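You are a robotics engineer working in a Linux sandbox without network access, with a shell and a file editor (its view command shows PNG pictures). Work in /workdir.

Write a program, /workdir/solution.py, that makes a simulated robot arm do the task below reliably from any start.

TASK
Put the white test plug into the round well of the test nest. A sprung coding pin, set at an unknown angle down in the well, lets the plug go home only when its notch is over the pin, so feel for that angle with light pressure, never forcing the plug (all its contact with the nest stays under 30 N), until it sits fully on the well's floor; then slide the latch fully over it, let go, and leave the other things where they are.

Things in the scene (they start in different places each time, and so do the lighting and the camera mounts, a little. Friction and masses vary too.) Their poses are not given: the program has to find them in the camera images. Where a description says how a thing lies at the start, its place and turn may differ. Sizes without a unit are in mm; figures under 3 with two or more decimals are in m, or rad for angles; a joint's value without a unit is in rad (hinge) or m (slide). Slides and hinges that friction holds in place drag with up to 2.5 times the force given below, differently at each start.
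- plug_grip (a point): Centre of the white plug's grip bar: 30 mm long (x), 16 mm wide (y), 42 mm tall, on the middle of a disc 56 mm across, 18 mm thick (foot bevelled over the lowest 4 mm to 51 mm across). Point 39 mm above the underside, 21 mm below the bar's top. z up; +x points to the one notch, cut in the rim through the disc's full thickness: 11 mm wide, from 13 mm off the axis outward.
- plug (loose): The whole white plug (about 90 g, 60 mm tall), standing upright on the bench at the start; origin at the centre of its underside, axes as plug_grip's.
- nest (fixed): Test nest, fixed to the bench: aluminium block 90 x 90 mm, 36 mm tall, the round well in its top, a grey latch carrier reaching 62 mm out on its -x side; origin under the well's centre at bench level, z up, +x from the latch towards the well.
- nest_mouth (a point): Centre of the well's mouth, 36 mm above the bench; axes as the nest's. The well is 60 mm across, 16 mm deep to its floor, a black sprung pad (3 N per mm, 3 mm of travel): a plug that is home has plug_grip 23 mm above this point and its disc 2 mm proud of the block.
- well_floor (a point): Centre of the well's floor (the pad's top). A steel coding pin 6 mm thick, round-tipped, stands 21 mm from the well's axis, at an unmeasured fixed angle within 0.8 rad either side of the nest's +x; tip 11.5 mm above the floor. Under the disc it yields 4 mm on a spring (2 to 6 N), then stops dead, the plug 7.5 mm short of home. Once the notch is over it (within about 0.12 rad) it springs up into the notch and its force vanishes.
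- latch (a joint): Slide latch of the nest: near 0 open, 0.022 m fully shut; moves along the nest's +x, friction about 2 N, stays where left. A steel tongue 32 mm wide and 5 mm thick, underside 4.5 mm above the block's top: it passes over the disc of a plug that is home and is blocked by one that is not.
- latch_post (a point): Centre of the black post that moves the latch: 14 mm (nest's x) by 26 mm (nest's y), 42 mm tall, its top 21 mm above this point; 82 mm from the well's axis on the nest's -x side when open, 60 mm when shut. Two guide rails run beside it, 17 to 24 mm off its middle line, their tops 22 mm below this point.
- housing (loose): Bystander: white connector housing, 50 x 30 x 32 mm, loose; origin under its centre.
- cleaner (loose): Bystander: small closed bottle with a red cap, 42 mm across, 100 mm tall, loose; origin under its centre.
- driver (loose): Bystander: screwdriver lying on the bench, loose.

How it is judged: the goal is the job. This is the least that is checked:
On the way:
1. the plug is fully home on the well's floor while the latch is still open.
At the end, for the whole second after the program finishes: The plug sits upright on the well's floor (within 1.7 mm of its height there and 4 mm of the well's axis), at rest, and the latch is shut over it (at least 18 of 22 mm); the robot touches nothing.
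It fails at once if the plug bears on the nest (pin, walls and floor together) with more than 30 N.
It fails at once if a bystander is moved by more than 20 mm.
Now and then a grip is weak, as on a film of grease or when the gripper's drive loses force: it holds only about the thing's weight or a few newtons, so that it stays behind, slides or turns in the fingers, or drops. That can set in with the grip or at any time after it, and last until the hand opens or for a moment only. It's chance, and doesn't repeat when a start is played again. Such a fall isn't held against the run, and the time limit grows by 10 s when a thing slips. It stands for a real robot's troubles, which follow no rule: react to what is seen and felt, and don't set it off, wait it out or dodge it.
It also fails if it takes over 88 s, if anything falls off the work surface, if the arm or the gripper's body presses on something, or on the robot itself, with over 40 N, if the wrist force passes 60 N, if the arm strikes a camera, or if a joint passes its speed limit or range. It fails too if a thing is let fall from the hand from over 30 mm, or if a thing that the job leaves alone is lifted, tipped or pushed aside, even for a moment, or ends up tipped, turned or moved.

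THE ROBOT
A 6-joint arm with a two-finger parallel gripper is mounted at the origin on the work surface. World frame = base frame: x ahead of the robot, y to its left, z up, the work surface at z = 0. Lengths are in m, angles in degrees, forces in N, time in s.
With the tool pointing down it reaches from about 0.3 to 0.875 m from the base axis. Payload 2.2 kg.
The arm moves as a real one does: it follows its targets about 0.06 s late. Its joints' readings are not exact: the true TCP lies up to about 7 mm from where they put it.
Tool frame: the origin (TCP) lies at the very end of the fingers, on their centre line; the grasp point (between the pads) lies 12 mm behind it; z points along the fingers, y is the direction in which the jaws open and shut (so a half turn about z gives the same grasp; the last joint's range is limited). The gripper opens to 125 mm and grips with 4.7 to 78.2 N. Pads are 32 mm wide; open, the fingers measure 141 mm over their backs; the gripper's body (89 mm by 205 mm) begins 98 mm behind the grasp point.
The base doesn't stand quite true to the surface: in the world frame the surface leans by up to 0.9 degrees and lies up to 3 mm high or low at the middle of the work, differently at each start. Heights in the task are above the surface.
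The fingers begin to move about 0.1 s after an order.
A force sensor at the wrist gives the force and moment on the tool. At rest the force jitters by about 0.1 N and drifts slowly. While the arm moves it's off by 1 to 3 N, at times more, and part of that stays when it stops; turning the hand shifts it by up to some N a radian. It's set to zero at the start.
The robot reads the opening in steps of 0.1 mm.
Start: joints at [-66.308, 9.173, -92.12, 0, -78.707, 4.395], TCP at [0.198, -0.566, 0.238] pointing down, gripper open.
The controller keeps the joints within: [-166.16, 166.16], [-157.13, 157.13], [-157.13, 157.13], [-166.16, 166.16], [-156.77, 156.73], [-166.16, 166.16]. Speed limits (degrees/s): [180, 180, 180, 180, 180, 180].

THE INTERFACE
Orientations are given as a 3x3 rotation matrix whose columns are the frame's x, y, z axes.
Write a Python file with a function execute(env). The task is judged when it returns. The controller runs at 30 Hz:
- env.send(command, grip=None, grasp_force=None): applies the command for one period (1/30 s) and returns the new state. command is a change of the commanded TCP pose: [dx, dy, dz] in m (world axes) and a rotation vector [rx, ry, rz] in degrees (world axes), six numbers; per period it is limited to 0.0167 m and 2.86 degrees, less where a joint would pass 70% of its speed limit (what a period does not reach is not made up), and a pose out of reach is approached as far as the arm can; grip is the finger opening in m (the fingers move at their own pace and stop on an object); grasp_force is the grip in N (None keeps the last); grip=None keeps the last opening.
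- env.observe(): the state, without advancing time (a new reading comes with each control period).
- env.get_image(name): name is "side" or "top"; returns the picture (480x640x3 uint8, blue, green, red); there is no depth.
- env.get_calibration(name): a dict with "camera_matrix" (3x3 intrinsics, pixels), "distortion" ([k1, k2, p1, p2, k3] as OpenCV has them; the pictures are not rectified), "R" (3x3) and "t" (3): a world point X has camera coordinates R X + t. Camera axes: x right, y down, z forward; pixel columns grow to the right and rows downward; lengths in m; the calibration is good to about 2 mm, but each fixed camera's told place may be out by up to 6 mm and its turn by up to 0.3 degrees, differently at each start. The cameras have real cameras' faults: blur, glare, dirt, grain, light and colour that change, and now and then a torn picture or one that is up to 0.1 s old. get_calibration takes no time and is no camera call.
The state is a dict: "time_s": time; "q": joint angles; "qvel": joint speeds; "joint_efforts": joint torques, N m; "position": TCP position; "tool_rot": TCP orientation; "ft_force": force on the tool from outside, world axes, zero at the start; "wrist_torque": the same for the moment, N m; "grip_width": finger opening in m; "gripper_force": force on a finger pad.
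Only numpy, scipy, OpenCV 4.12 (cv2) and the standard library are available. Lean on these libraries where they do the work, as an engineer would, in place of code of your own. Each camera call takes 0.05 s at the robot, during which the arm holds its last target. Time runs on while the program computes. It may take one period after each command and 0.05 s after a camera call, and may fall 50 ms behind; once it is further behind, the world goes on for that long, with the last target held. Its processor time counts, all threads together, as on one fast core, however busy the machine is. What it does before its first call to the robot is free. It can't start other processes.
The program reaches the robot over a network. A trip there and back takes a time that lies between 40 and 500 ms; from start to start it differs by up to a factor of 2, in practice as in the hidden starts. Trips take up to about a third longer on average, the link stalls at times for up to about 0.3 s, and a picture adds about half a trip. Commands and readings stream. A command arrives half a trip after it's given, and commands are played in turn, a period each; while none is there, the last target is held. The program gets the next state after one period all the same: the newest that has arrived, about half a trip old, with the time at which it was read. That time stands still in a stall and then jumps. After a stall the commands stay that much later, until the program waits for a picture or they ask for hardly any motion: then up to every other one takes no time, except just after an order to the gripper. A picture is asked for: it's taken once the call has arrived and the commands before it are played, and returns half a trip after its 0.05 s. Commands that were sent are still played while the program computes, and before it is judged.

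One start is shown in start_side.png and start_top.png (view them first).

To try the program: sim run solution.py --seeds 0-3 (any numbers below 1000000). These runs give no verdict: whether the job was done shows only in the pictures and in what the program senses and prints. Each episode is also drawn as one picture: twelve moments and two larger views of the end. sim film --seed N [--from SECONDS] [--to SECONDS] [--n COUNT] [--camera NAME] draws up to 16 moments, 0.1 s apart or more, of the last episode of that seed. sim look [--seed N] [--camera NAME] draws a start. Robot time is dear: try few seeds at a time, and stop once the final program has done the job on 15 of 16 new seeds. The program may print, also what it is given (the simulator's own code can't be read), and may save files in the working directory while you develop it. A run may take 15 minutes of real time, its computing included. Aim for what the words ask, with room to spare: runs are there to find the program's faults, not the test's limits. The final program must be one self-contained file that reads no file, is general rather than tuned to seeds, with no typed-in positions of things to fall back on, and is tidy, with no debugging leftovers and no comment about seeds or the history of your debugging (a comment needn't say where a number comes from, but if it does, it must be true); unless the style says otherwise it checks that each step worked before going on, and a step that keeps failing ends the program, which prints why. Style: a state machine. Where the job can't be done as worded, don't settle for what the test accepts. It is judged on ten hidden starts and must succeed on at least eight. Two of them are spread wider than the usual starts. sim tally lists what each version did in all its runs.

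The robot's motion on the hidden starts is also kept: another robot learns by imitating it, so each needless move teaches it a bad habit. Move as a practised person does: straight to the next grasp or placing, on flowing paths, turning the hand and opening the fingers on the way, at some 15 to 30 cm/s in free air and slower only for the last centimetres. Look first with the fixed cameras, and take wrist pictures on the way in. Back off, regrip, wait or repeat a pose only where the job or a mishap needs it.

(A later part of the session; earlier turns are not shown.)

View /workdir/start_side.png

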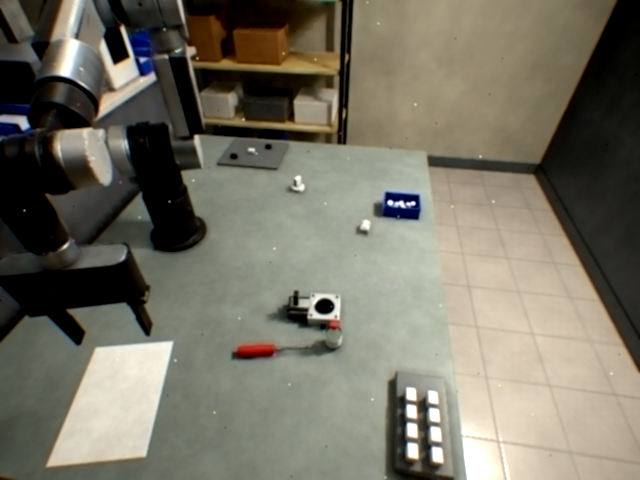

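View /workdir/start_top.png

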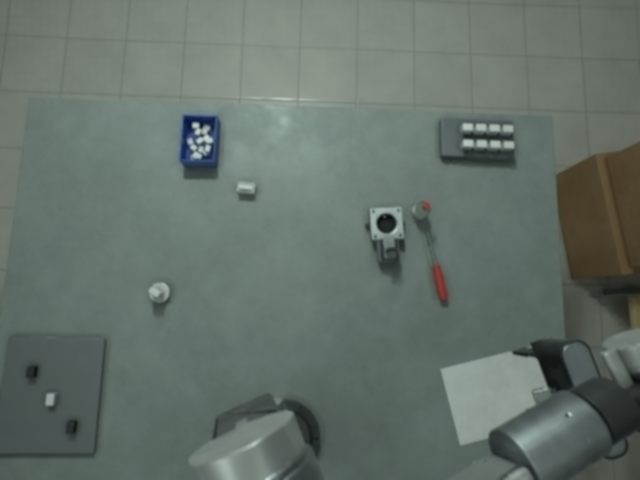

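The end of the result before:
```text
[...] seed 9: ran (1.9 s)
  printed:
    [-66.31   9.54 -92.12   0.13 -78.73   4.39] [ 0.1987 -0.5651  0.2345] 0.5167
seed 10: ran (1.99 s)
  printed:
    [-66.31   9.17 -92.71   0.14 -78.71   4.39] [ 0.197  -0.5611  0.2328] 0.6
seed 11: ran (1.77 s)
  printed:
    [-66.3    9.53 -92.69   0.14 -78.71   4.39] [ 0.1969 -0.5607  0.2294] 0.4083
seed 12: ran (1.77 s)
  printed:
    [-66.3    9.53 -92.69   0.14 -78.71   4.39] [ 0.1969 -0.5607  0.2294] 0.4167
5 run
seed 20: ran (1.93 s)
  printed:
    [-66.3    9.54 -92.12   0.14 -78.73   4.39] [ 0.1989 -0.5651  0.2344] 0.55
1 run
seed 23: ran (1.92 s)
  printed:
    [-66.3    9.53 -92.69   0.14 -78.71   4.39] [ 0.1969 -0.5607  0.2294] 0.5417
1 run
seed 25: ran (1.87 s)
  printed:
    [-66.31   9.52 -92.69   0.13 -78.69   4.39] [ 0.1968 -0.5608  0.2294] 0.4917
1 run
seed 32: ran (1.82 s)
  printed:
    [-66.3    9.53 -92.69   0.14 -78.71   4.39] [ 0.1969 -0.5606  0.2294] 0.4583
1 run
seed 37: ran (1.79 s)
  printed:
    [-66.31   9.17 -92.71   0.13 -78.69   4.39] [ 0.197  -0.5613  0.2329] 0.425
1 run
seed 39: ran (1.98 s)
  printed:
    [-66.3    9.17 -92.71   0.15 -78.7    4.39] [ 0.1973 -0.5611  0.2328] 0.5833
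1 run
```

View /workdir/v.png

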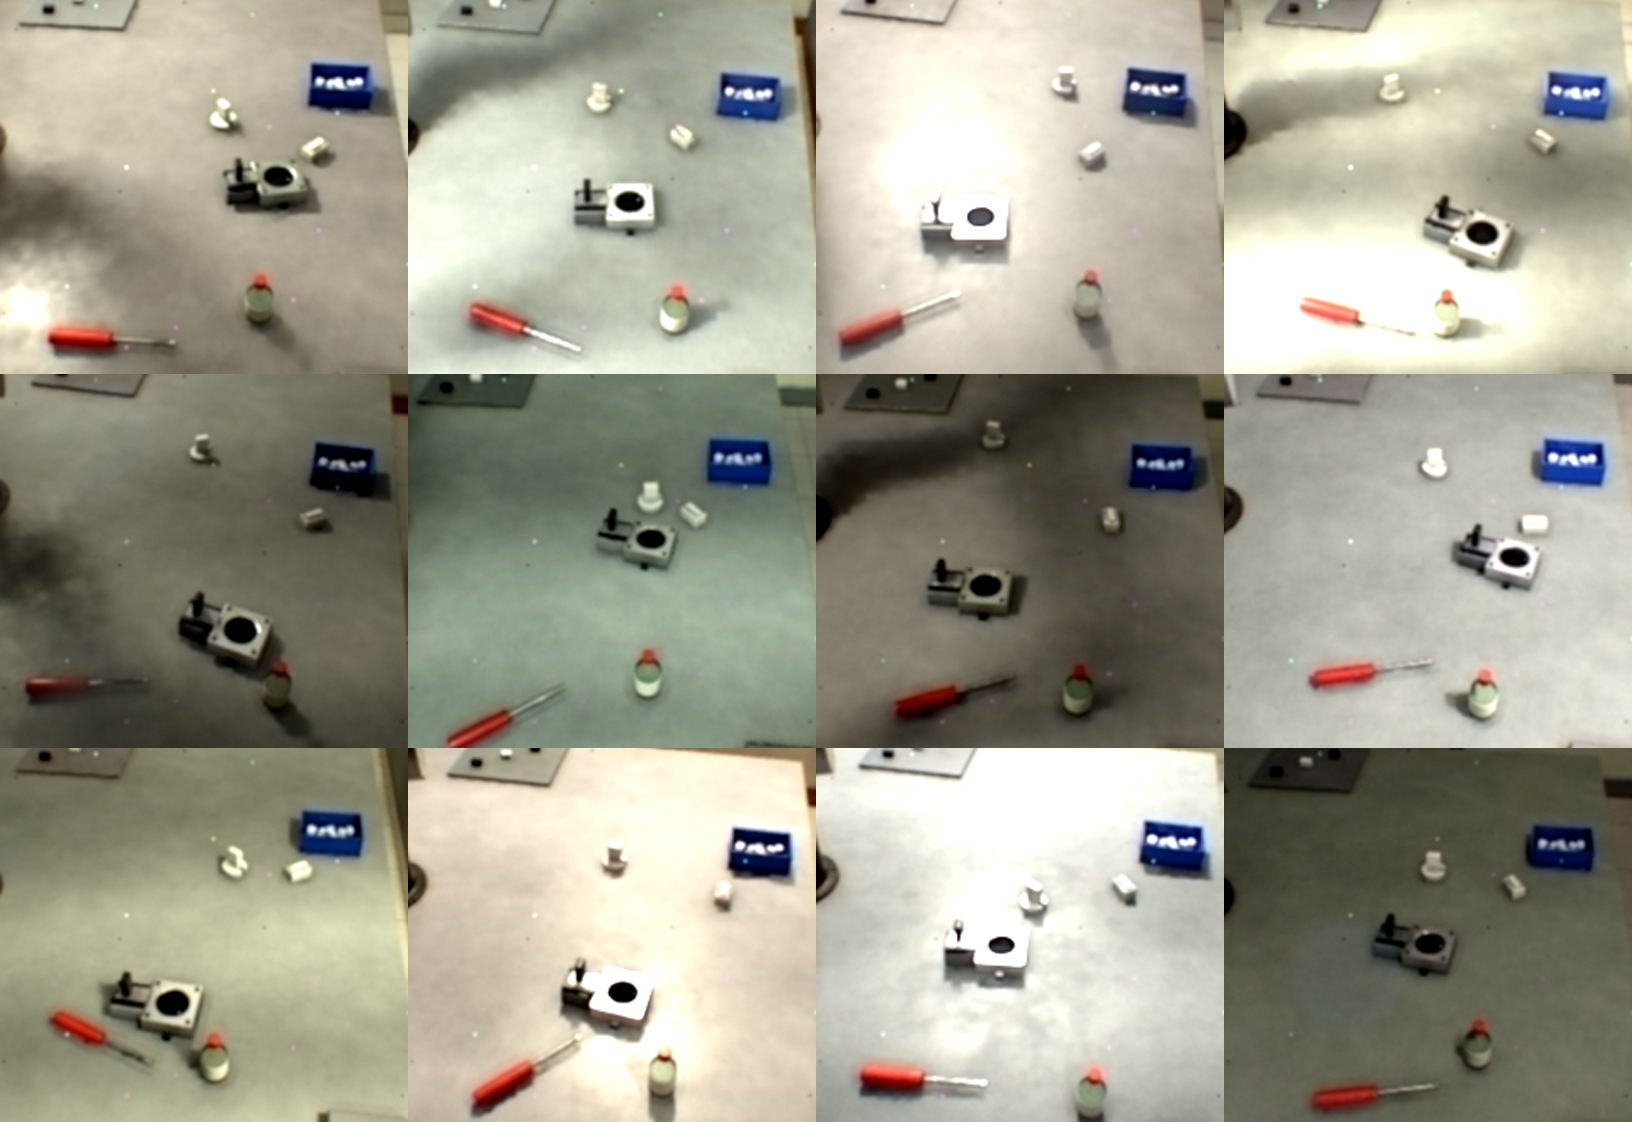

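```bash
cd /workdir; cat > vis.py <<'E'
import cv2
import numpy as np
from scipy.optimize import least_squares

cv2.setNumThreads(1)
MM = 1e-3

DISC_R, DISC_H, PLUG_H = 28 * MM, 18 * MM, 60 * MM
BLOCK_H, WELL_R, FLOOR_H = 36 * MM, 30 * MM, 20 * MM


def rot2(a):
    return np.array([[np.cos(a), -np.sin(a)], [np.sin(a), np.cos(a)]])


def wrap(a):
    return (a + np.pi) % (2 * np.pi) - np.pi


class Camera:
    def __init__(self, cal):
        self.K, self.dist = np.array(cal["camera_matrix"], float), np.array(cal["distortion"], float)
        self.R, self.t = np.array(cal["R"], float), np.array(cal["t"], float)
        self.centre = -self.R.T @ self.t

    def project(self, points):
        c = np.asarray(points) @ self.R.T + self.t
        p = c[..., :2] / c[..., 2:]
        r2 = (p * p).sum(-1, keepdims=True)
        p = p * (1 + r2 * (self.dist[0] + r2 * (self.dist[1] + r2 * self.dist[4])))
        return p * self.K.diagonal()[:2] + self.K[:2, 2]

    def slide(self, point, z):
        """The point at height z on the line of sight through the given point."""
        ray = point - self.centre
        return point + ray * (z - point[2]) / ray[2]


def box(x0, x1, y0, y1):
    return np.array([[x0, y0], [x1, y0], [x1, y1], [x0, y1]], float) * MM


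def circle(r, n=20, at=(0, 0), a0=0.0):
    a = np.linspace(a0, 2 * np.pi - a0, n, endpoint=a0 > 0)
    return (np.c_[np.cos(a), np.sin(a)] * r + at) * MM


NOTCHED_DISC = np.vstack([circle(28, 18, a0=np.arcsin(5.5 / 28)), box(13, 13, -5.5, 5.5)[[0, 2]]])
BAR = box(-15, 15, -8, 8)


class Sketch:
    """Paints a model into a window of a picture, as layers whose brightness is fitted."""
    FINE = 3

    def __init__(self, cam, image, centre, half, blur=0.9):
        self.cam, self.blur = cam, blur
        u, v = np.round(cam.project(centre)).astype(int)
        self.corner = np.array([u - half, v - half])
        self.n = 2 * half + 1
        self.pixels = cv2.getRectSubPix(image, (self.n, self.n), (float(u), float(v))).astype(np.float32)
        g = np.linspace(-1, 1, self.n, dtype=np.float32)
        gx, gy = (a.ravel() for a in np.meshgrid(g, g))
        self.ground = np.c_[np.ones_like(gx), gx, gy, gx * gx, gx * gy, gy * gy]
        self.target = self.pixels.ravel()
        self.weight = np.ones_like(gx)

    def begin(self, xy, yaw):
        self.labels = np.zeros((self.n * self.FINE,) * 2, np.uint8)
        self.shades = [{}]
        self.xy, self.rot = np.asarray(xy), rot2(yaw)

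    def place(self, outline, z):
        xy = outline @ self.rot.T + self.xy
        return np.c_[xy, np.full(len(xy), z)]

    def fine(self, points):
        uv = (self.cam.project(points) - self.corner + 0.5) * self.FINE - 0.5
        return np.round(uv * 16).astype(np.int32)

    def fill(self, uv, shade, within=None):
        self.shades.append(shade)
        label = len(self.shades) - 1
        if within is None:
            cv2.fillPoly(self.labels, [uv], label, shift=4)
        else:
            mask = cv2.fillPoly(np.zeros_like(self.labels), [uv], 1, shift=4)
            self.labels[(mask > 0) & (self.labels == within)] = label
        return label

    def face(self, outline, z, name, within=None):
        return self.fill(self.fine(self.place(outline, z)), {name: 1}, within)

    def prism(self, outline, z0, z1, top, side):
        low, high = self.place(outline, z0), self.place(outline, z1)
        a, b = self.fine(low), self.fine(high)
        following = np.roll(np.arange(len(low)), -1)
        edge = low[following, :2] - low[:, :2]
        normal = edge[:, ::-1] * [1, -1] / np.linalg.norm(edge, axis=1, keepdims=True)
        sight = self.cam.centre[:2] - (low[:, :2] + edge / 2)
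        quads = np.stack([a, a[following], b[following], b], 1)
        facing = (sight * normal).sum(1) > 0
        for i in np.argsort(-(sight * sight).sum(1)):
            if facing[i]:
                self.fill(quads[i], {side: 1, side + "x": normal[i, 0], side + "y": normal[i, 1]})
        return self.fill(b, {top: 1})

    def shadow(self, outline, z0, z1, z, light, name, within=None):
        base = self.place(outline, z)
        shift = np.array([light[0], light[1], 0])
        uv = self.fine(np.vstack([base + shift * (z0 - z), base + shift * (z1 - z)]))
        self.fill(cv2.convexHull(uv), {name: 1}, within)

    def residual(self):
        names = sorted({k for s in self.shades for k in s})
        table = np.zeros((len(self.shades), len(names) + 1), np.float32)
        table[0, -1] = 1
        for i, shade in enumerate(self.shades):
            for k, value in shade.items():
                table[i, names.index(k)] = value
        layers = table.take(self.labels, axis=0)
        layers = cv2.resize(layers, (self.n, self.n), interpolation=cv2.INTER_AREA)
        layers = cv2.GaussianBlur(layers, (0, 0), self.blur).reshape(self.n ** 2, -1)
        basis = np.hstack([layers[:, :-1], layers[:, -1:] * self.ground]).astype(float)
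        offset = self.target - np.median(self.target)
        gain = np.linalg.solve(basis.T @ basis + 0.05 * np.eye(basis.shape[1]), basis.T @ offset)
        self.gain = dict(zip(names + ["ground"], gain))
        return offset - basis @ gain


def draw_plug(s, xy, yaw, light, z=0.0):
    s.begin(xy, yaw)
    s.shadow(NOTCHED_DISC, z, z + DISC_H, z, light, "shadow")
    s.shadow(BAR, z + DISC_H, z + PLUG_H, z, light, "shadow")
    disc = s.prism(NOTCHED_DISC, z + 2 * MM, z + DISC_H, "top", "side")
    s.shadow(BAR, z + DISC_H, z + PLUG_H, z + DISC_H, light, "shaded top", disc)
    s.prism(BAR, z + DISC_H, z + PLUG_H, "bar", "side")
    return s.residual()


def draw_nest(s, xy, yaw, light, latch=0.0):
    s.begin(xy, yaw)
    block, carrier = box(-45, 45, -45, 45), box(-107, -45, -24, 24)
    slid = np.array([latch, 0])
    post = box(-89, -75, -13, 13) + slid
    s.shadow(block, 0, BLOCK_H, 0, light, "shadow")
    s.shadow(carrier, 0, 42 * MM, 0, light, "shadow")
    s.prism(carrier, 0, 40 * MM, "carrier", "carrier side")
    s.prism(block, 0, BLOCK_H, "top", "side")
    well = s.face(circle(30), BLOCK_H, "wall")
    s.face(circle(30), FLOOR_H, "floor", well)
    for at in ((35, 35), (35, -35), (-35, 35), (-35, -35)):
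        s.face(circle(3, 6, at), BLOCK_H, "screw")
    for y in (-24, 17):
        s.prism(box(-107, -45, y, y + 7), 40 * MM, 44.5 * MM, "rail", "carrier side")
    s.face(box(-100, -38, -16, 16) + slid, 45.5 * MM, "tongue")
    s.prism(post, 45.5 * MM, 87.5 * MM, "post", "post side")
    return s.residual()


def refine(residual, x, steps, rounds):
    """Gauss-Newton with difference steps wide enough to bridge the painted model's graininess."""
    x, steps = np.array(x, float), np.array(steps, float)
    r = residual(x)
    for _ in range(rounds):
        jac = np.stack([(residual(x + d) - residual(x - d)) / 2 for d in np.diag(steps)], 1)
        h = jac.T @ jac
        move = -np.linalg.solve(h + 1e-3 * np.trace(h) / len(x) * np.eye(len(x)) + 1e-9 * np.eye(len(x)), jac.T @ r)
        move = np.clip(move, -4, 4)
        trials = [(residual(x + k * move * steps), k) for k in (1.0, 2.0, 0.4)]
        best, k = min(trials, key=lambda t: t[0] @ t[0])
        if best @ best >= r @ r:
            break
        x, r = x + k * move * steps, best
        if np.abs(k * move).max() < 0.2:
            break
    return x, r @ r


def gray(image):
    return cv2.cvtColor(image, cv2.COLOR_BGR2GRAY)

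CELL = 3 * MM
GRID_X, GRID_Y = np.arange(0.2, 0.87, CELL), np.arange(-0.48, 0.58, CELL)


def plan_view(cam, image, z):
    x, y = np.meshgrid(GRID_X, GRID_Y, indexing="ij")
    uv = cam.project(np.stack([x, y, np.full_like(x, z)], -1)).astype(np.float32)
    return cv2.remap(image, uv, None, cv2.INTER_LINEAR, borderMode=cv2.BORDER_REPLICATE).astype(np.float32)


def ring_contrast(plan, r_in, r_out, sign, sectors=12):
    """Per cell: the step in log brightness across a circle, taken where it is among the weakest."""
    log = cv2.GaussianBlur(np.log(plan + 15), (0, 0), 0.8)
    pad = int(r_out / CELL) + 2
    big = cv2.copyMakeBorder(log, pad, pad, pad, pad, cv2.BORDER_REPLICATE)
    h, w = log.shape

    def at(r, a):
        i, j = (pad + np.round(r / CELL * np.array([np.cos(a), np.sin(a)]))).astype(int)
        return big[i:i + h, j:j + w]
    steps = np.stack([sign * (at(r_in, a) - at(r_out, a)) for a in np.arange(sectors) * 2 * np.pi / sectors], -1)
    return np.sort(steps, -1)


def peaks(score, count):
    score = score.copy()
    found = []
    for _ in range(count):
        i, j = np.unravel_index(np.argmax(score), score.shape)
        found.append((np.array([GRID_X[i], GRID_Y[j]]), score[i, j]))
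        cv2.circle(score, (int(j), int(i)), int(40 * MM / CELL), -1e3, -1)
    return found
E
cat > t1.py <<'E'
from vis import *
import pickle,glob,time
D=[pickle.load(open(f,'rb')) for f in sorted(glob.glob('data/p*'))]
np.set_printoptions(precision=3,suppress=True,linewidth=200)
for d in D:
    t=time.time()
    cams={n:Camera(d[n+'_cal']) for n in('top','side')}
    im={n:gray(d[n][0]) for n in cams}
    a={n:ring_contrast(plan_view(cams[n],im[n],BLOCK_H),.02,.038,-1)[...,:4].mean(-1) for n in cams}
    sc=np.sqrt(np.maximum(a['top'],0)*np.maximum(cv2.dilate(a['side'],np.ones((11,11))),0))
    b=ring_contrast(plan_view(cams['top'],im['top'],DISC_H),.022,.035,1)[...,2:6].mean(-1)
    print(cams['top'].centre,cams['side'].centre,[(p,round(float(s),2)) for p,s in peaks(sc,2)],'\n     ',[(p,round(float(s),2)) for p,s in peaks(b,5)],time.time()-t)
E
OMP_NUM_THREADS=1 python t1.py
```

```text
[ 0.358 -0.086  1.262] [ 0.678 -0.909  0.835] [(array([ 0.506, -0.105]), 0.63), (array([ 0.428, -0.111]), 0.38)] 
      [(array([0.818, 0.267]), 0.4), (array([0.566, 0.282]), 0.25), (array([0.869, 0.276]), 0.25), (array([ 0.533, -0.087]), 0.11), (array([ 0.524, -0.138]), 0.09)] 0.09759974479675293
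[ 0.356 -0.063  1.283] [ 0.688 -0.887  0.853] [(array([ 0.689, -0.045]), 1.29), (array([ 0.623, -0.096]), 0.34)] 
      [(array([0.56 , 0.141]), 0.39), (array([0.797, 0.279]), 0.31), (array([0.866, 0.288]), 0.26), (array([0.755, 0.069]), 0.13), (array([ 0.719, -0.06 ]), 0.11)] 0.08533978462219238
[ 0.379 -0.054  1.277] [ 0.697 -0.899  0.878] [(array([ 0.596, -0.12 ]), 1.46), (array([0.782, 0.306]), 0.19)] 
      [(array([0.803, 0.267]), 0.34), (array([0.476, 0.204]), 0.32), (array([0.863, 0.267]), 0.19), (array([ 0.617, -0.093]), 0.15), (array([0.68 , 0.108]), 0.1)] 0.08987903594970703
[ 0.363 -0.058  1.286] [ 0.7   -0.881  0.864] [(array([ 0.515, -0.186]), 0.82), (array([ 0.446, -0.237]), 0.22)] 
      [(array([0.806, 0.276]), 0.36), (array([0.869, 0.273]), 0.24), (array([0.617, 0.273]), 0.21), (array([ 0.47 , -0.195]), 0.09), (array([0.698, 0.051]), 0.08)] 0.08410978317260742
[ 0.339 -0.066  1.287] [ 0.679 -0.9    0.884] [(array([ 0.641, -0.192]), 1.21), (array([ 0.584, -0.15 ]), 0.16)] 
      [(array([0.794, 0.27 ]), 0.2), (array([0.836, 0.27 ]), 0.17), (array([0.377, 0.216]), 0.16), (array([ 0.686, -0.177]), 0.03), (array([ 0.578, -0.42 ]), 0.03)] 0.07106566429138184
[ 0.39  -0.082  1.294] [ 0.704 -0.888  0.874] [(array([ 0.653, -0.252]), 1.54), (array([ 0.581, -0.261]), 0.4)] 
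      [(array([0.485, 0.273]), 0.35), (array([0.809, 0.261]), 0.34), (array([0.866, 0.27 ]), 0.18), (array([ 0.674, -0.282]), 0.13), (array([0.761, 0.093]), 0.08)] 0.08480024337768555
[ 0.347 -0.049  1.273] [ 0.652 -0.877  0.88 ] [(array([ 0.632, -0.018]), 1.48), (array([ 0.638, -0.303]), 0.2)] 
      [(array([0.623, 0.126]), 0.37), (array([0.803, 0.273]), 0.32), (array([0.866, 0.276]), 0.22), (array([ 0.593, -0.006]), 0.13), (array([0.665, 0.006]), 0.09)] 0.07865023612976074
[ 0.361 -0.036  1.286] [ 0.659 -0.904  0.86 ] [(array([ 0.476, -0.165]), 1.43), (array([ 0.407, -0.141]), 0.27)] 
      [(array([0.8  , 0.264]), 0.37), (array([0.404, 0.363]), 0.34), (array([0.869, 0.267]), 0.19), (array([ 0.437, -0.189]), 0.09), (array([ 0.506, -0.15 ]), 0.08)] 0.08346700668334961
[ 0.356 -0.051  1.295] [ 0.657 -0.899  0.879] [(array([ 0.701, -0.078]), 1.29), (array([ 0.584, -0.036]), 0.22)] 
      [(array([0.5  , 0.219]), 0.37), (array([0.803, 0.264]), 0.19), (array([ 0.662, -0.063]), 0.17), (array([0.848, 0.258]), 0.08), (array([ 0.722, -0.105]), 0.07)] 0.08397078514099121
[ 0.362 -0.074  1.291] [ 0.691 -0.898  0.879] [(array([ 0.53 , -0.276]), 1.58), (array([ 0.416, -0.24 ]), 0.24)] 
      [(array([0.596, 0.135]), 0.35), (array([0.791, 0.267]), 0.33), (array([0.863, 0.276]), 0.29), (array([ 0.482, -0.267]), 0.15), (array([ 0.518, -0.249]), 0.11)] 0.07787609100341797
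[ 0.357 -0.068  1.27 ] [ 0.672 -0.91   0.851] [(array([ 0.575, -0.213]), 1.23), (array([ 0.5  , -0.237]), 0.43)] 
      [(array([0.809, 0.276]), 0.32), (array([0.869, 0.285]), 0.13), (array([0.488, 0.195]), 0.12), (array([ 0.539, -0.213]), 0.06), (array([0.395, 0.411]), 0.04)] 0.07851219177246094
[ 0.352 -0.034  1.263] [ 0.675 -0.888  0.867] [(array([ 0.503, -0.132]), 0.93), (array([ 0.428, -0.183]), 0.35)] 
      [(array([0.809, 0.264]), 0.35), (array([0.536, 0.024]), 0.32), (array([0.866, 0.273]), 0.21), (array([ 0.461, -0.141]), 0.1), (array([ 0.536, -0.159]), 0.08)] 0.07967305183410645
[ 0.343 -0.076  1.291] [ 0.666 -0.921  0.86 ] [(array([ 0.554, -0.099]), 0.91), (array([ 0.452, -0.087]), 0.13)] 
      [(array([0.527, 0.162]), 0.35), (array([0.812, 0.264]), 0.27), (array([0.866, 0.273]), 0.2), (array([ 0.512, -0.093]), 0.1), (array([0.722, 0.126]), 0.08)] 0.08591556549072266
```

```bash
cd /workdir; cat > t2.py <<'E'
from vis import *
import pickle,glob,time
D=[pickle.load(open(f,'rb')) for f in sorted(glob.glob('data/p*'))]
np.set_printoptions(precision=3,suppress=True,linewidth=200)
def pic(s,r,n=130):
    a=s.pixels; m=a-r.reshape(a.shape); lo,hi=a.min(),a.max()
    return np.hstack([cv2.resize(np.clip((x-lo)/(hi-lo)*255,0,255).astype(np.uint8),(n,n),interpolation=cv2.INTER_CUBIC) for x in (a,m)])
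rows=[]
for d in D:
    t=time.time()
    cams={n:Camera(d[n+'_cal']) for n in('top','side')}
    im={n:gray(d[n][0]) for n in cams}
    a={n:ring_contrast(plan_view(cams[n],im[n],BLOCK_H),.02,.038,-1)[...,:4].mean(-1) for n in cams}
    sc=np.sqrt(np.maximum(a['top'],0)*np.maximum(cv2.dilate(a['side'],np.ones((11,11))),0))
    nest=peaks(sc,1)[0][0]
    b=ring_contrast(plan_view(cams['top'],im['top'],DISC_H),.022,.035,1)[...,2:6].mean(-1)
    b[GRID_X>.74]=0
    plug=peaks(b,1)[0][0]
    row=[]
    X,Y=np.meshgrid(GRID_X,GRID_Y,indexing='ij')
    for n in cams:
        p0=peaks(np.where(np.hypot(X-nest[0],Y-nest[1])<.025,a[n],-9),1)[0][0]
        s=Sketch(cams[n],im[n],np.r_[p0-[.025,0],BLOCK_H],36 if n=='top' else 36)
        ys=np.radians(np.arange(-40,41,10))
        y0=min(ys,key=lambda y:(draw_nest(s,p0,y,(0,0))**2).sum())
        f=lambda x:draw_nest(s,x[:2],x[2],x[3:])
        l0=min([(.5,.5),(.5,-.5),(-.5,.5),(-.5,-.5)],key=lambda l:(draw_nest(s,p0,y0,l)**2).sum())
        x,c=refine(f,[*p0,y0,*l0],[.001,.001,.02,.08,.08],6)
        print(' nest',n,x[:2]*1e3,np.degrees(x[2]).round(1),x[3:],round(np.sqrt(c)/s.n,1),round(time.time()-t,2))
        row.append(pic(s,f(x)))
        if n=='top': light=x[3:]; ntop=x[:2]
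        else: dn=x[:2]-ntop
    for n in cams:
        s=Sketch(cams[n],im[n],np.r_[plug+(dn if n=='side' else 0),.025],17 if n=='top' else 14)
        p0=plug+(dn if n=='side' else 0)
        f=lambda x:draw_plug(s,x[:2],x[2],x[3:])
        ys=np.radians(np.arange(-180,180,15))
        cs=np.array([(draw_plug(s,p0,y,light)**2).sum() for y in ys])
        y0=ys[np.argmin(cs)]
        x,c=refine(f,[*p0,y0,*light],[.001,.001,.08,.08,.08],8)
        x2,c2=refine(f,x+[0,0,np.pi,0,0],[.001,.001,.08,.08,.08],8)
        print(' plug',n,x[:2]*1e3,np.degrees(x[2]).round(1),x[3:],round(np.sqrt(c)/s.n,1),'flip',round(c2/c,2),round(time.time()-t,2))
        row.append(pic(s,f(x)))
        if n=='top': plug=x[:2]
    rows.append(np.hstack(row)); print()
cv2.imwrite('v.png',np.vstack(rows))
E
OMP_NUM_THREADS=1 python t2.py
```

View /workdir/v.png

```text
 nest top [ 507.   -105.44] -17.1 [ 0.27 -0.78] 8.4 0.43
 nest side [497.224 -97.02 ] -13.3 [ 0.475 -0.854] 20.7 0.82
 plug top [567.306 281.221] 21.8 [ 0.382 -0.543] 3.6 flip 3.77 0.99
 plug side [558.896 281.696] -67.7 [ 0.478 -0.355] 10.6 flip 0.99 1.12

 nest top [688.672 -43.706] 15.6 [ 0.697 -0.493] 10.2 0.37
 nest side [694.37  -61.147] 16.6 [ 0.736 -0.444] 24.2 0.59
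 plug top [560.087 143.426] -43.6 [ 0.604 -0.32 ] 4.9 flip 3.36 0.74
 plug side [566.52  128.316] 134.8 [ 0.442 -0.265] 13.9 flip 1.22 0.91

 nest top [ 595.271 -121.7  ] 9.2 [0.419 0.554] 6.2 0.36
 nest side [ 593.338 -125.275] 12.1 [ 0.738 -0.186] 14.9 0.53
 plug top [476.585 207.311] 7.0 [0.31  0.485] 3.5 flip 2.33 0.61
 plug side [472.228 202.192] -179.2 [0.554 0.518] 11.0 flip 1.16 0.67

 nest top [ 515.125 -185.269] 9.4 [ 0.27 -0.83] 10.9 0.23
 nest side [ 500.317 -183.859] 18.2 [ 0.425 -0.736] 23.2 0.47
 plug top [618.381 272.928] 11.2 [ 0.358 -0.526] 6.7 flip 2.64 0.55
 plug side [601.613 272.175] 115.1 [ 0.493 -0.392] 11.2 flip 0.99 0.63

 nest top [ 642.98  -192.779] -16.0 [0.775 0.33 ] 9.7 0.27
 nest side [ 650.708 -193.326] -13.9 [0.845 0.429] 17.6 0.41
 plug top [379.407 216.29 ] -157.4 [ 0.307 -0.239] 5.2 flip 0.93 0.51
 plug side [386.328 219.029] -162.5 [-0.019  0.256] 9.5 flip 0.93 0.59

 nest top [ 653.776 -251.849] -11.8 [ 0.594 -0.698] 8.4 0.27
 nest side [ 652.433 -244.422] -11.5 [ 0.636 -0.64 ] 12.4 0.41
 plug top [485.751 273.981] 23.7 [ 0.445 -0.306] 5.7 flip 2.95 0.49
 plug side [480.559 292.745] 36.2 [ 0.509 -0.23 ] 6.6 flip 1.63 0.58

 nest top [633.293 -16.206] -11.5 [-0.089  0.917] 9.9 0.24
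 nest side [625.703 -15.544] -8.8 [-0.185 -0.224] 18.9 0.42
 plug top [624.739 126.281] 4.4 [-0.026  0.837] 4.8 flip 2.34 0.49
 plug side [615.211 125.033] 2.5 [-0.107  0.474] 8.1 flip 0.97 0.57

 nest top [ 477.553 -165.772] 0.1 [0.478 0.485] 10.5 0.17
 nest side [ 481.493 -168.369] 2.7 [0.629 0.55 ] 10.4 0.32
 plug top [405.66  362.894] -0.4 [0.075 0.331] 3.6 flip 1.75 0.4
 plug side [408.114 348.612] -8.7 [-0.316  0.535] 4.4 flip 1.13 0.54

 nest top [700.513 -76.263] -13.3 [-0.693  0.387] 8.9 0.16
 nest side [692.01  -73.652] -11.3 [-0.603  0.468] 17.3 0.27
 plug top [500.116 219.573] 18.7 [-0.541  0.462] 4.2 flip 1.9 0.36
 plug side [488.131 224.609] -122.6 [-0.36   0.283] 10.0 flip 1.26 0.42

 nest top [ 530.077 -274.707] -4.4 [-0.695  0.472] 13.3 0.23
 nest side [ 534.318 -268.606] -4.7 [-0.745  0.448] 19.7 0.41
 plug top [597.815 136.413] -35.0 [-0.545  0.608] 4.7 flip 2.08 0.48
 plug side [605.742 145.341] -33.7 [-0.361  0.497] 8.3 flip 2.32 0.56

 nest top [ 576.968 -213.456] -5.7 [ 0.002 -0.808] 4.5 0.26
 nest side [ 576.589 -210.113] -4.3 [ 0.13  -0.837] 24.3 0.52
 plug top [489.12  192.862] -5.3 [ 0.034 -0.496] 3.7 flip 2.97 0.63
 plug side [489.406 191.57 ] 120.2 [ 0.083 -0.432] 10.6 flip 1.1 0.69

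 nest top [ 504.416 -132.855] 7.0 [ 0.214 -0.885] 9.5 0.24
 nest side [ 496.294 -127.888] 10.1 [ 0.191 -1.009] 27.5 0.55
 plug top [539.125  24.338] -26.1 [ 0.133 -0.661] 5.0 flip 5.21 0.7
 plug side [533.227  20.22 ] 121.8 [ 0.268 -0.516] 13.3 flip 1.15 0.82

 nest top [552.147 -95.719] -6.5 [-0.474  0.404] 8.4 0.29
 nest side [555.872 -99.449] -5.9 [-0.349 -0.242] 7.0 0.52
 plug top [527.591 162.743] 5.5 [-0.4    0.569] 4.7 flip 1.45 0.68
 plug side [529.588 160.776] 7.5 [-0.154  0.552] 6.6 flip 1.11 0.74
```

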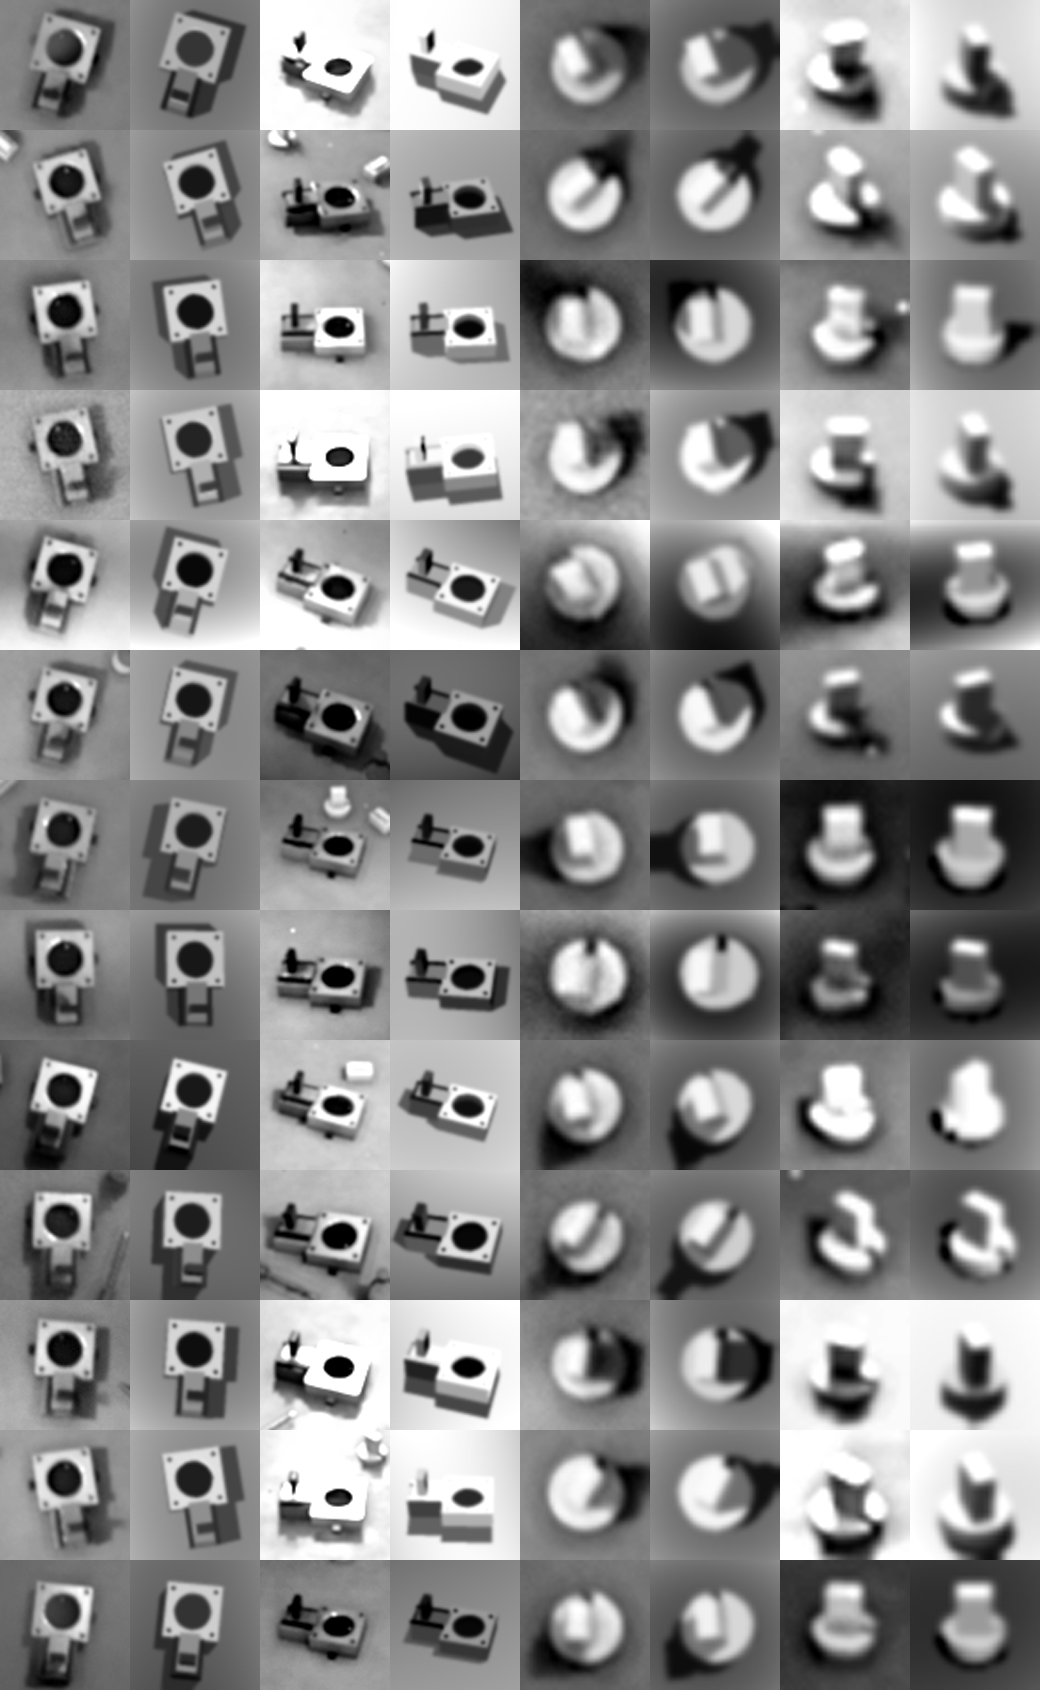

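```bash
cd /workdir; cat vis.py > ex1.py; cat >> ex1.py <<'E'
import pickle,time
from scipy.spatial.transform import Rotation as Rot
def down(yaw):
    c,s=np.cos(yaw),np.sin(yaw)
    return np.array([[c,s,0],[s,-c,0],[0,0,-1.]])
def execute(env):
    L=[];P=[]
    try: run(env,L,P)
    finally: pickle.dump(dict(L=L,P=P,cal={n:env.get_calibration(n) for n in('top','side')}),open('data/ex%d.pkl'%(time.time()*1000),'wb'))
def run(env,L,P):
    cams={n:Camera(env.get_calibration(n)) for n in('top','side')}
    st=env.observe()
    C=dict(p=st['position'].copy(),R=st['tool_rot'].copy(),tag='')
    def snap(tag):
        r={n:env.get_image(n) for n in cams}; P.append((tag,r,env.observe())); return r
    im={n:gray(i) for n,i in snap('start').items()}
    a=ring_contrast(plan_view(cams['top'],im['top'],BLOCK_H),.02,.038,-1)[...,:4].mean(-1)
    nest=peaks(a,1)[0][0]
    b=ring_contrast(plan_view(cams['top'],im['top'],DISC_H),.022,.035,1)[...,2:6].mean(-1)
    b[GRID_X>.74]=0
    plug=peaks(b,1)[0][0]
    s=Sketch(cams['top'],im['top'],np.r_[plug,.025],17)
    y0=min(np.radians(np.arange(-60,60,15)),key=lambda y:(draw_plug(s,plug,y,(.3,-.3))**2).sum())
    x,c=refine(lambda x:draw_plug(s,x[:2],x[2],x[3:]),[*plug,y0,.3,-.3],[.001,.001,.08,.08,.08],8)
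    print(nest,x)
    def step(p,R,g=None,f=None):
        s=env.send(np.r_[p-C['p'],Rot.from_matrix(R@C['R'].T).as_rotvec(degrees=True)],g,f)
        C['p'],C['R']=np.array(p),R; L.append(dict(s,cp=C['p'],cR=R,tag=C['tag'])); return s
    def move(p,yaw,T,g=None,f=None,tag=''):
        C['tag']=tag
        p0,R0=C['p'],C['R']; rv=Rot.from_matrix(down(yaw)@R0.T).as_rotvec(); n=int(T*30)
        for i in range(1,n+1):
            u=i/n;u=u*u*(3-2*u)
            s=step(p0+(np.array(p)-p0)*u,Rot.from_rotvec(rv*u).as_matrix()@R0,g,f)
        return s
    def hold(T,g=None,f=None):
        C['tag']='hold'
        for i in range(int(T*30)): s=step(C['p'],C['R'],g,f)
        return s
    move([*x[:2],.13],x[2],3.6,.06,tag='go')
    move([*x[:2],.033],x[2],1,tag='down'); hold(.4); snap('at plug')
    hold(1,0,30); snap('gripped')
    move([*x[:2],.10],x[2],.7,tag='lift')
    move([*nest,.10],0,1.8,tag='carry'); hold(.4); snap('high')
    move([*nest,.08],0,.5,tag='lower'); hold(.4); snap('hover')
    move([*nest,.08],-.9,1,tag='turn'); hold(.4); snap('turned')
    move([*nest,.08],.9,4,tag='turn'); hold(.4); snap('turned2')
    move([nest[0]+.015,nest[1],.08],0,1,tag='turn'); s=hold(.8)
    f0=s['ft_force'];C['tag']='touch'
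    for i in range(250):
        s=step(C['p']-[0,0,.003/30],C['R'])
        if s['ft_force'][2]-f0[2]>5: break
    hold(.7); snap('rim')
    move(C['p']+[0,0,.01],0,.5)
    move([*nest,C['p'][2]],0,.5); s=hold(.5)
    f0=s['ft_force'];C['tag']='touch'
    for i in range(250):
        s=step(C['p']-[0,0,.003/30],C['R'])
        if s['ft_force'][2]-f0[2]>8: break
    hold(.7); snap('in')
E
sim run ex1.py --seeds 1
cat > plot.py <<'E'
import cv2,numpy as np
def plot(series,fn,t=None,W=1500,H=190,marks=()):
    out=[]
    for name,Y in series:
        Y=np.asarray(Y,float).reshape(len(Y),-1); im=np.full((H,W,3),255,np.uint8)
        T=np.arange(len(Y))/30 if t is None else np.asarray(t)
        lo,hi=Y.min(),Y.max(); hi+=1e-9
        X=60+(T-T[0])/(T[-1]-T[0])*(W-70)
        fy=lambda y:H-15-(y-lo)/(hi-lo)*(H-30)
        st=10**np.floor(np.log10((hi-lo)/2)); st*= 1 if (hi-lo)/st<8 else 2
        for g in np.arange(np.ceil(lo/st)*st,hi,st):
            cv2.line(im,(60,int(fy(g))),(W,int(fy(g))),(225,)*3); cv2.putText(im,'%.4g'%round(g,6),(2,int(fy(g))+4),0,.4,(0,0,0))
        for s in range(int(T[0])+1,int(T[-1])+1):
            x=int(np.interp(s,T,X)); cv2.line(im,(x,0),(x,H),(225,)*3); cv2.putText(im,str(s),(x,H-2),0,.35,(0,0,0))
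        for i,m in marks:
            cv2.line(im,(int(X[i]),0),(int(X[i]),H),(200,160,200)); 
            if not out: cv2.putText(im,m,(int(X[i]),25+12*(i%5)),0,.4,(120,0,120))
        for k in range(Y.shape[1]):
            cv2.polylines(im,[np.c_[X,fy(Y[:,k])].astype(np.int32)],False,[(0,0,220),(0,160,0),(220,0,0),(0,0,0),(0,160,220),(200,0,200)][k],1,cv2.LINE_AA)
        cv2.putText(im,name,(70,12),0,.45,(0,0,0)); out.append(im)
    cv2.imwrite(fn,np.vstack(out))
E
cat > p1.py <<'E'
import pickle,glob,sys
from plot import *
from vis import *
from scipy.spatial.transform import Rotation as Rot
d=pickle.load(open(sorted(glob.glob('data/ex*'))[-1],'rb'));L=d['L']
g=lambda k:np.array([l[k] for l in L])
mk=[(i,L[i]['tag']) for i in range(1,len(L)) if L[i]['tag']!=L[i-1]['tag']]
re=np.array([Rot.from_matrix(l['tool_rot']@l['cR'].T).as_rotvec(degrees=True) for l in L])
plot([('pos-cmd mm',np.clip((g('position')-g('cp'))*1e3,-10,10)),('roterr',np.clip(re,-2,2)),('z',np.clip(np.c_[g('position')[:,2],g('cp')[:,2]]*1e3,0,100)),('F',g('ft_force')),('M',g('wrist_torque')),('w,gf',np.c_[g('grip_width')*1e3,g('gripper_force')]),('dt',np.clip(np.diff(g('time_s'),prepend=0),0,.3))],'v0.png',marks=mk)
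rows=[]
for tag,r,s in d['P'][1:]:
    t=[]
    for n,h in(('side',45),('top',90)):
        u,v=Camera(d['cal'][n]).project(s['position']).round().astype(int)
        t.append(cv2.resize(r[n][v-h:v+h,u-h:u+h],(400,400),interpolation=cv2.INTER_CUBIC))
    cv2.circle(t[0],(202,202),2,(0,0,255),-1);cv2.putText(t[0],tag,(5,20),0,.6,(0,0,255))
    rows.append(np.hstack(t))
cv2.imwrite('v1.png',np.vstack([np.hstack(rows[i:i+2]) for i in range(0,len(rows)-1,2)]))
E
python p1.py; ls pics
```

View /workdir/v0.png

View /workdir/v1.png

```text
seed 1: ran (41.41 s, 0.07 s of it while the program computed)
  peaks (forces smoothed over 0.04 s; joint_speed as a share of its limit): {'wrist_N': 7.87, 'joint_speed': 0.43}
  printed:
    [ 0.689 -0.042] [ 0.56046101  0.14323499 -0.73186904  0.57021753 -0.31331687]
seed 1 drawn, picture: /workdir/pics/film_14_1.png
1 run
film_14_1.png
look_1.png
look_2.png
```

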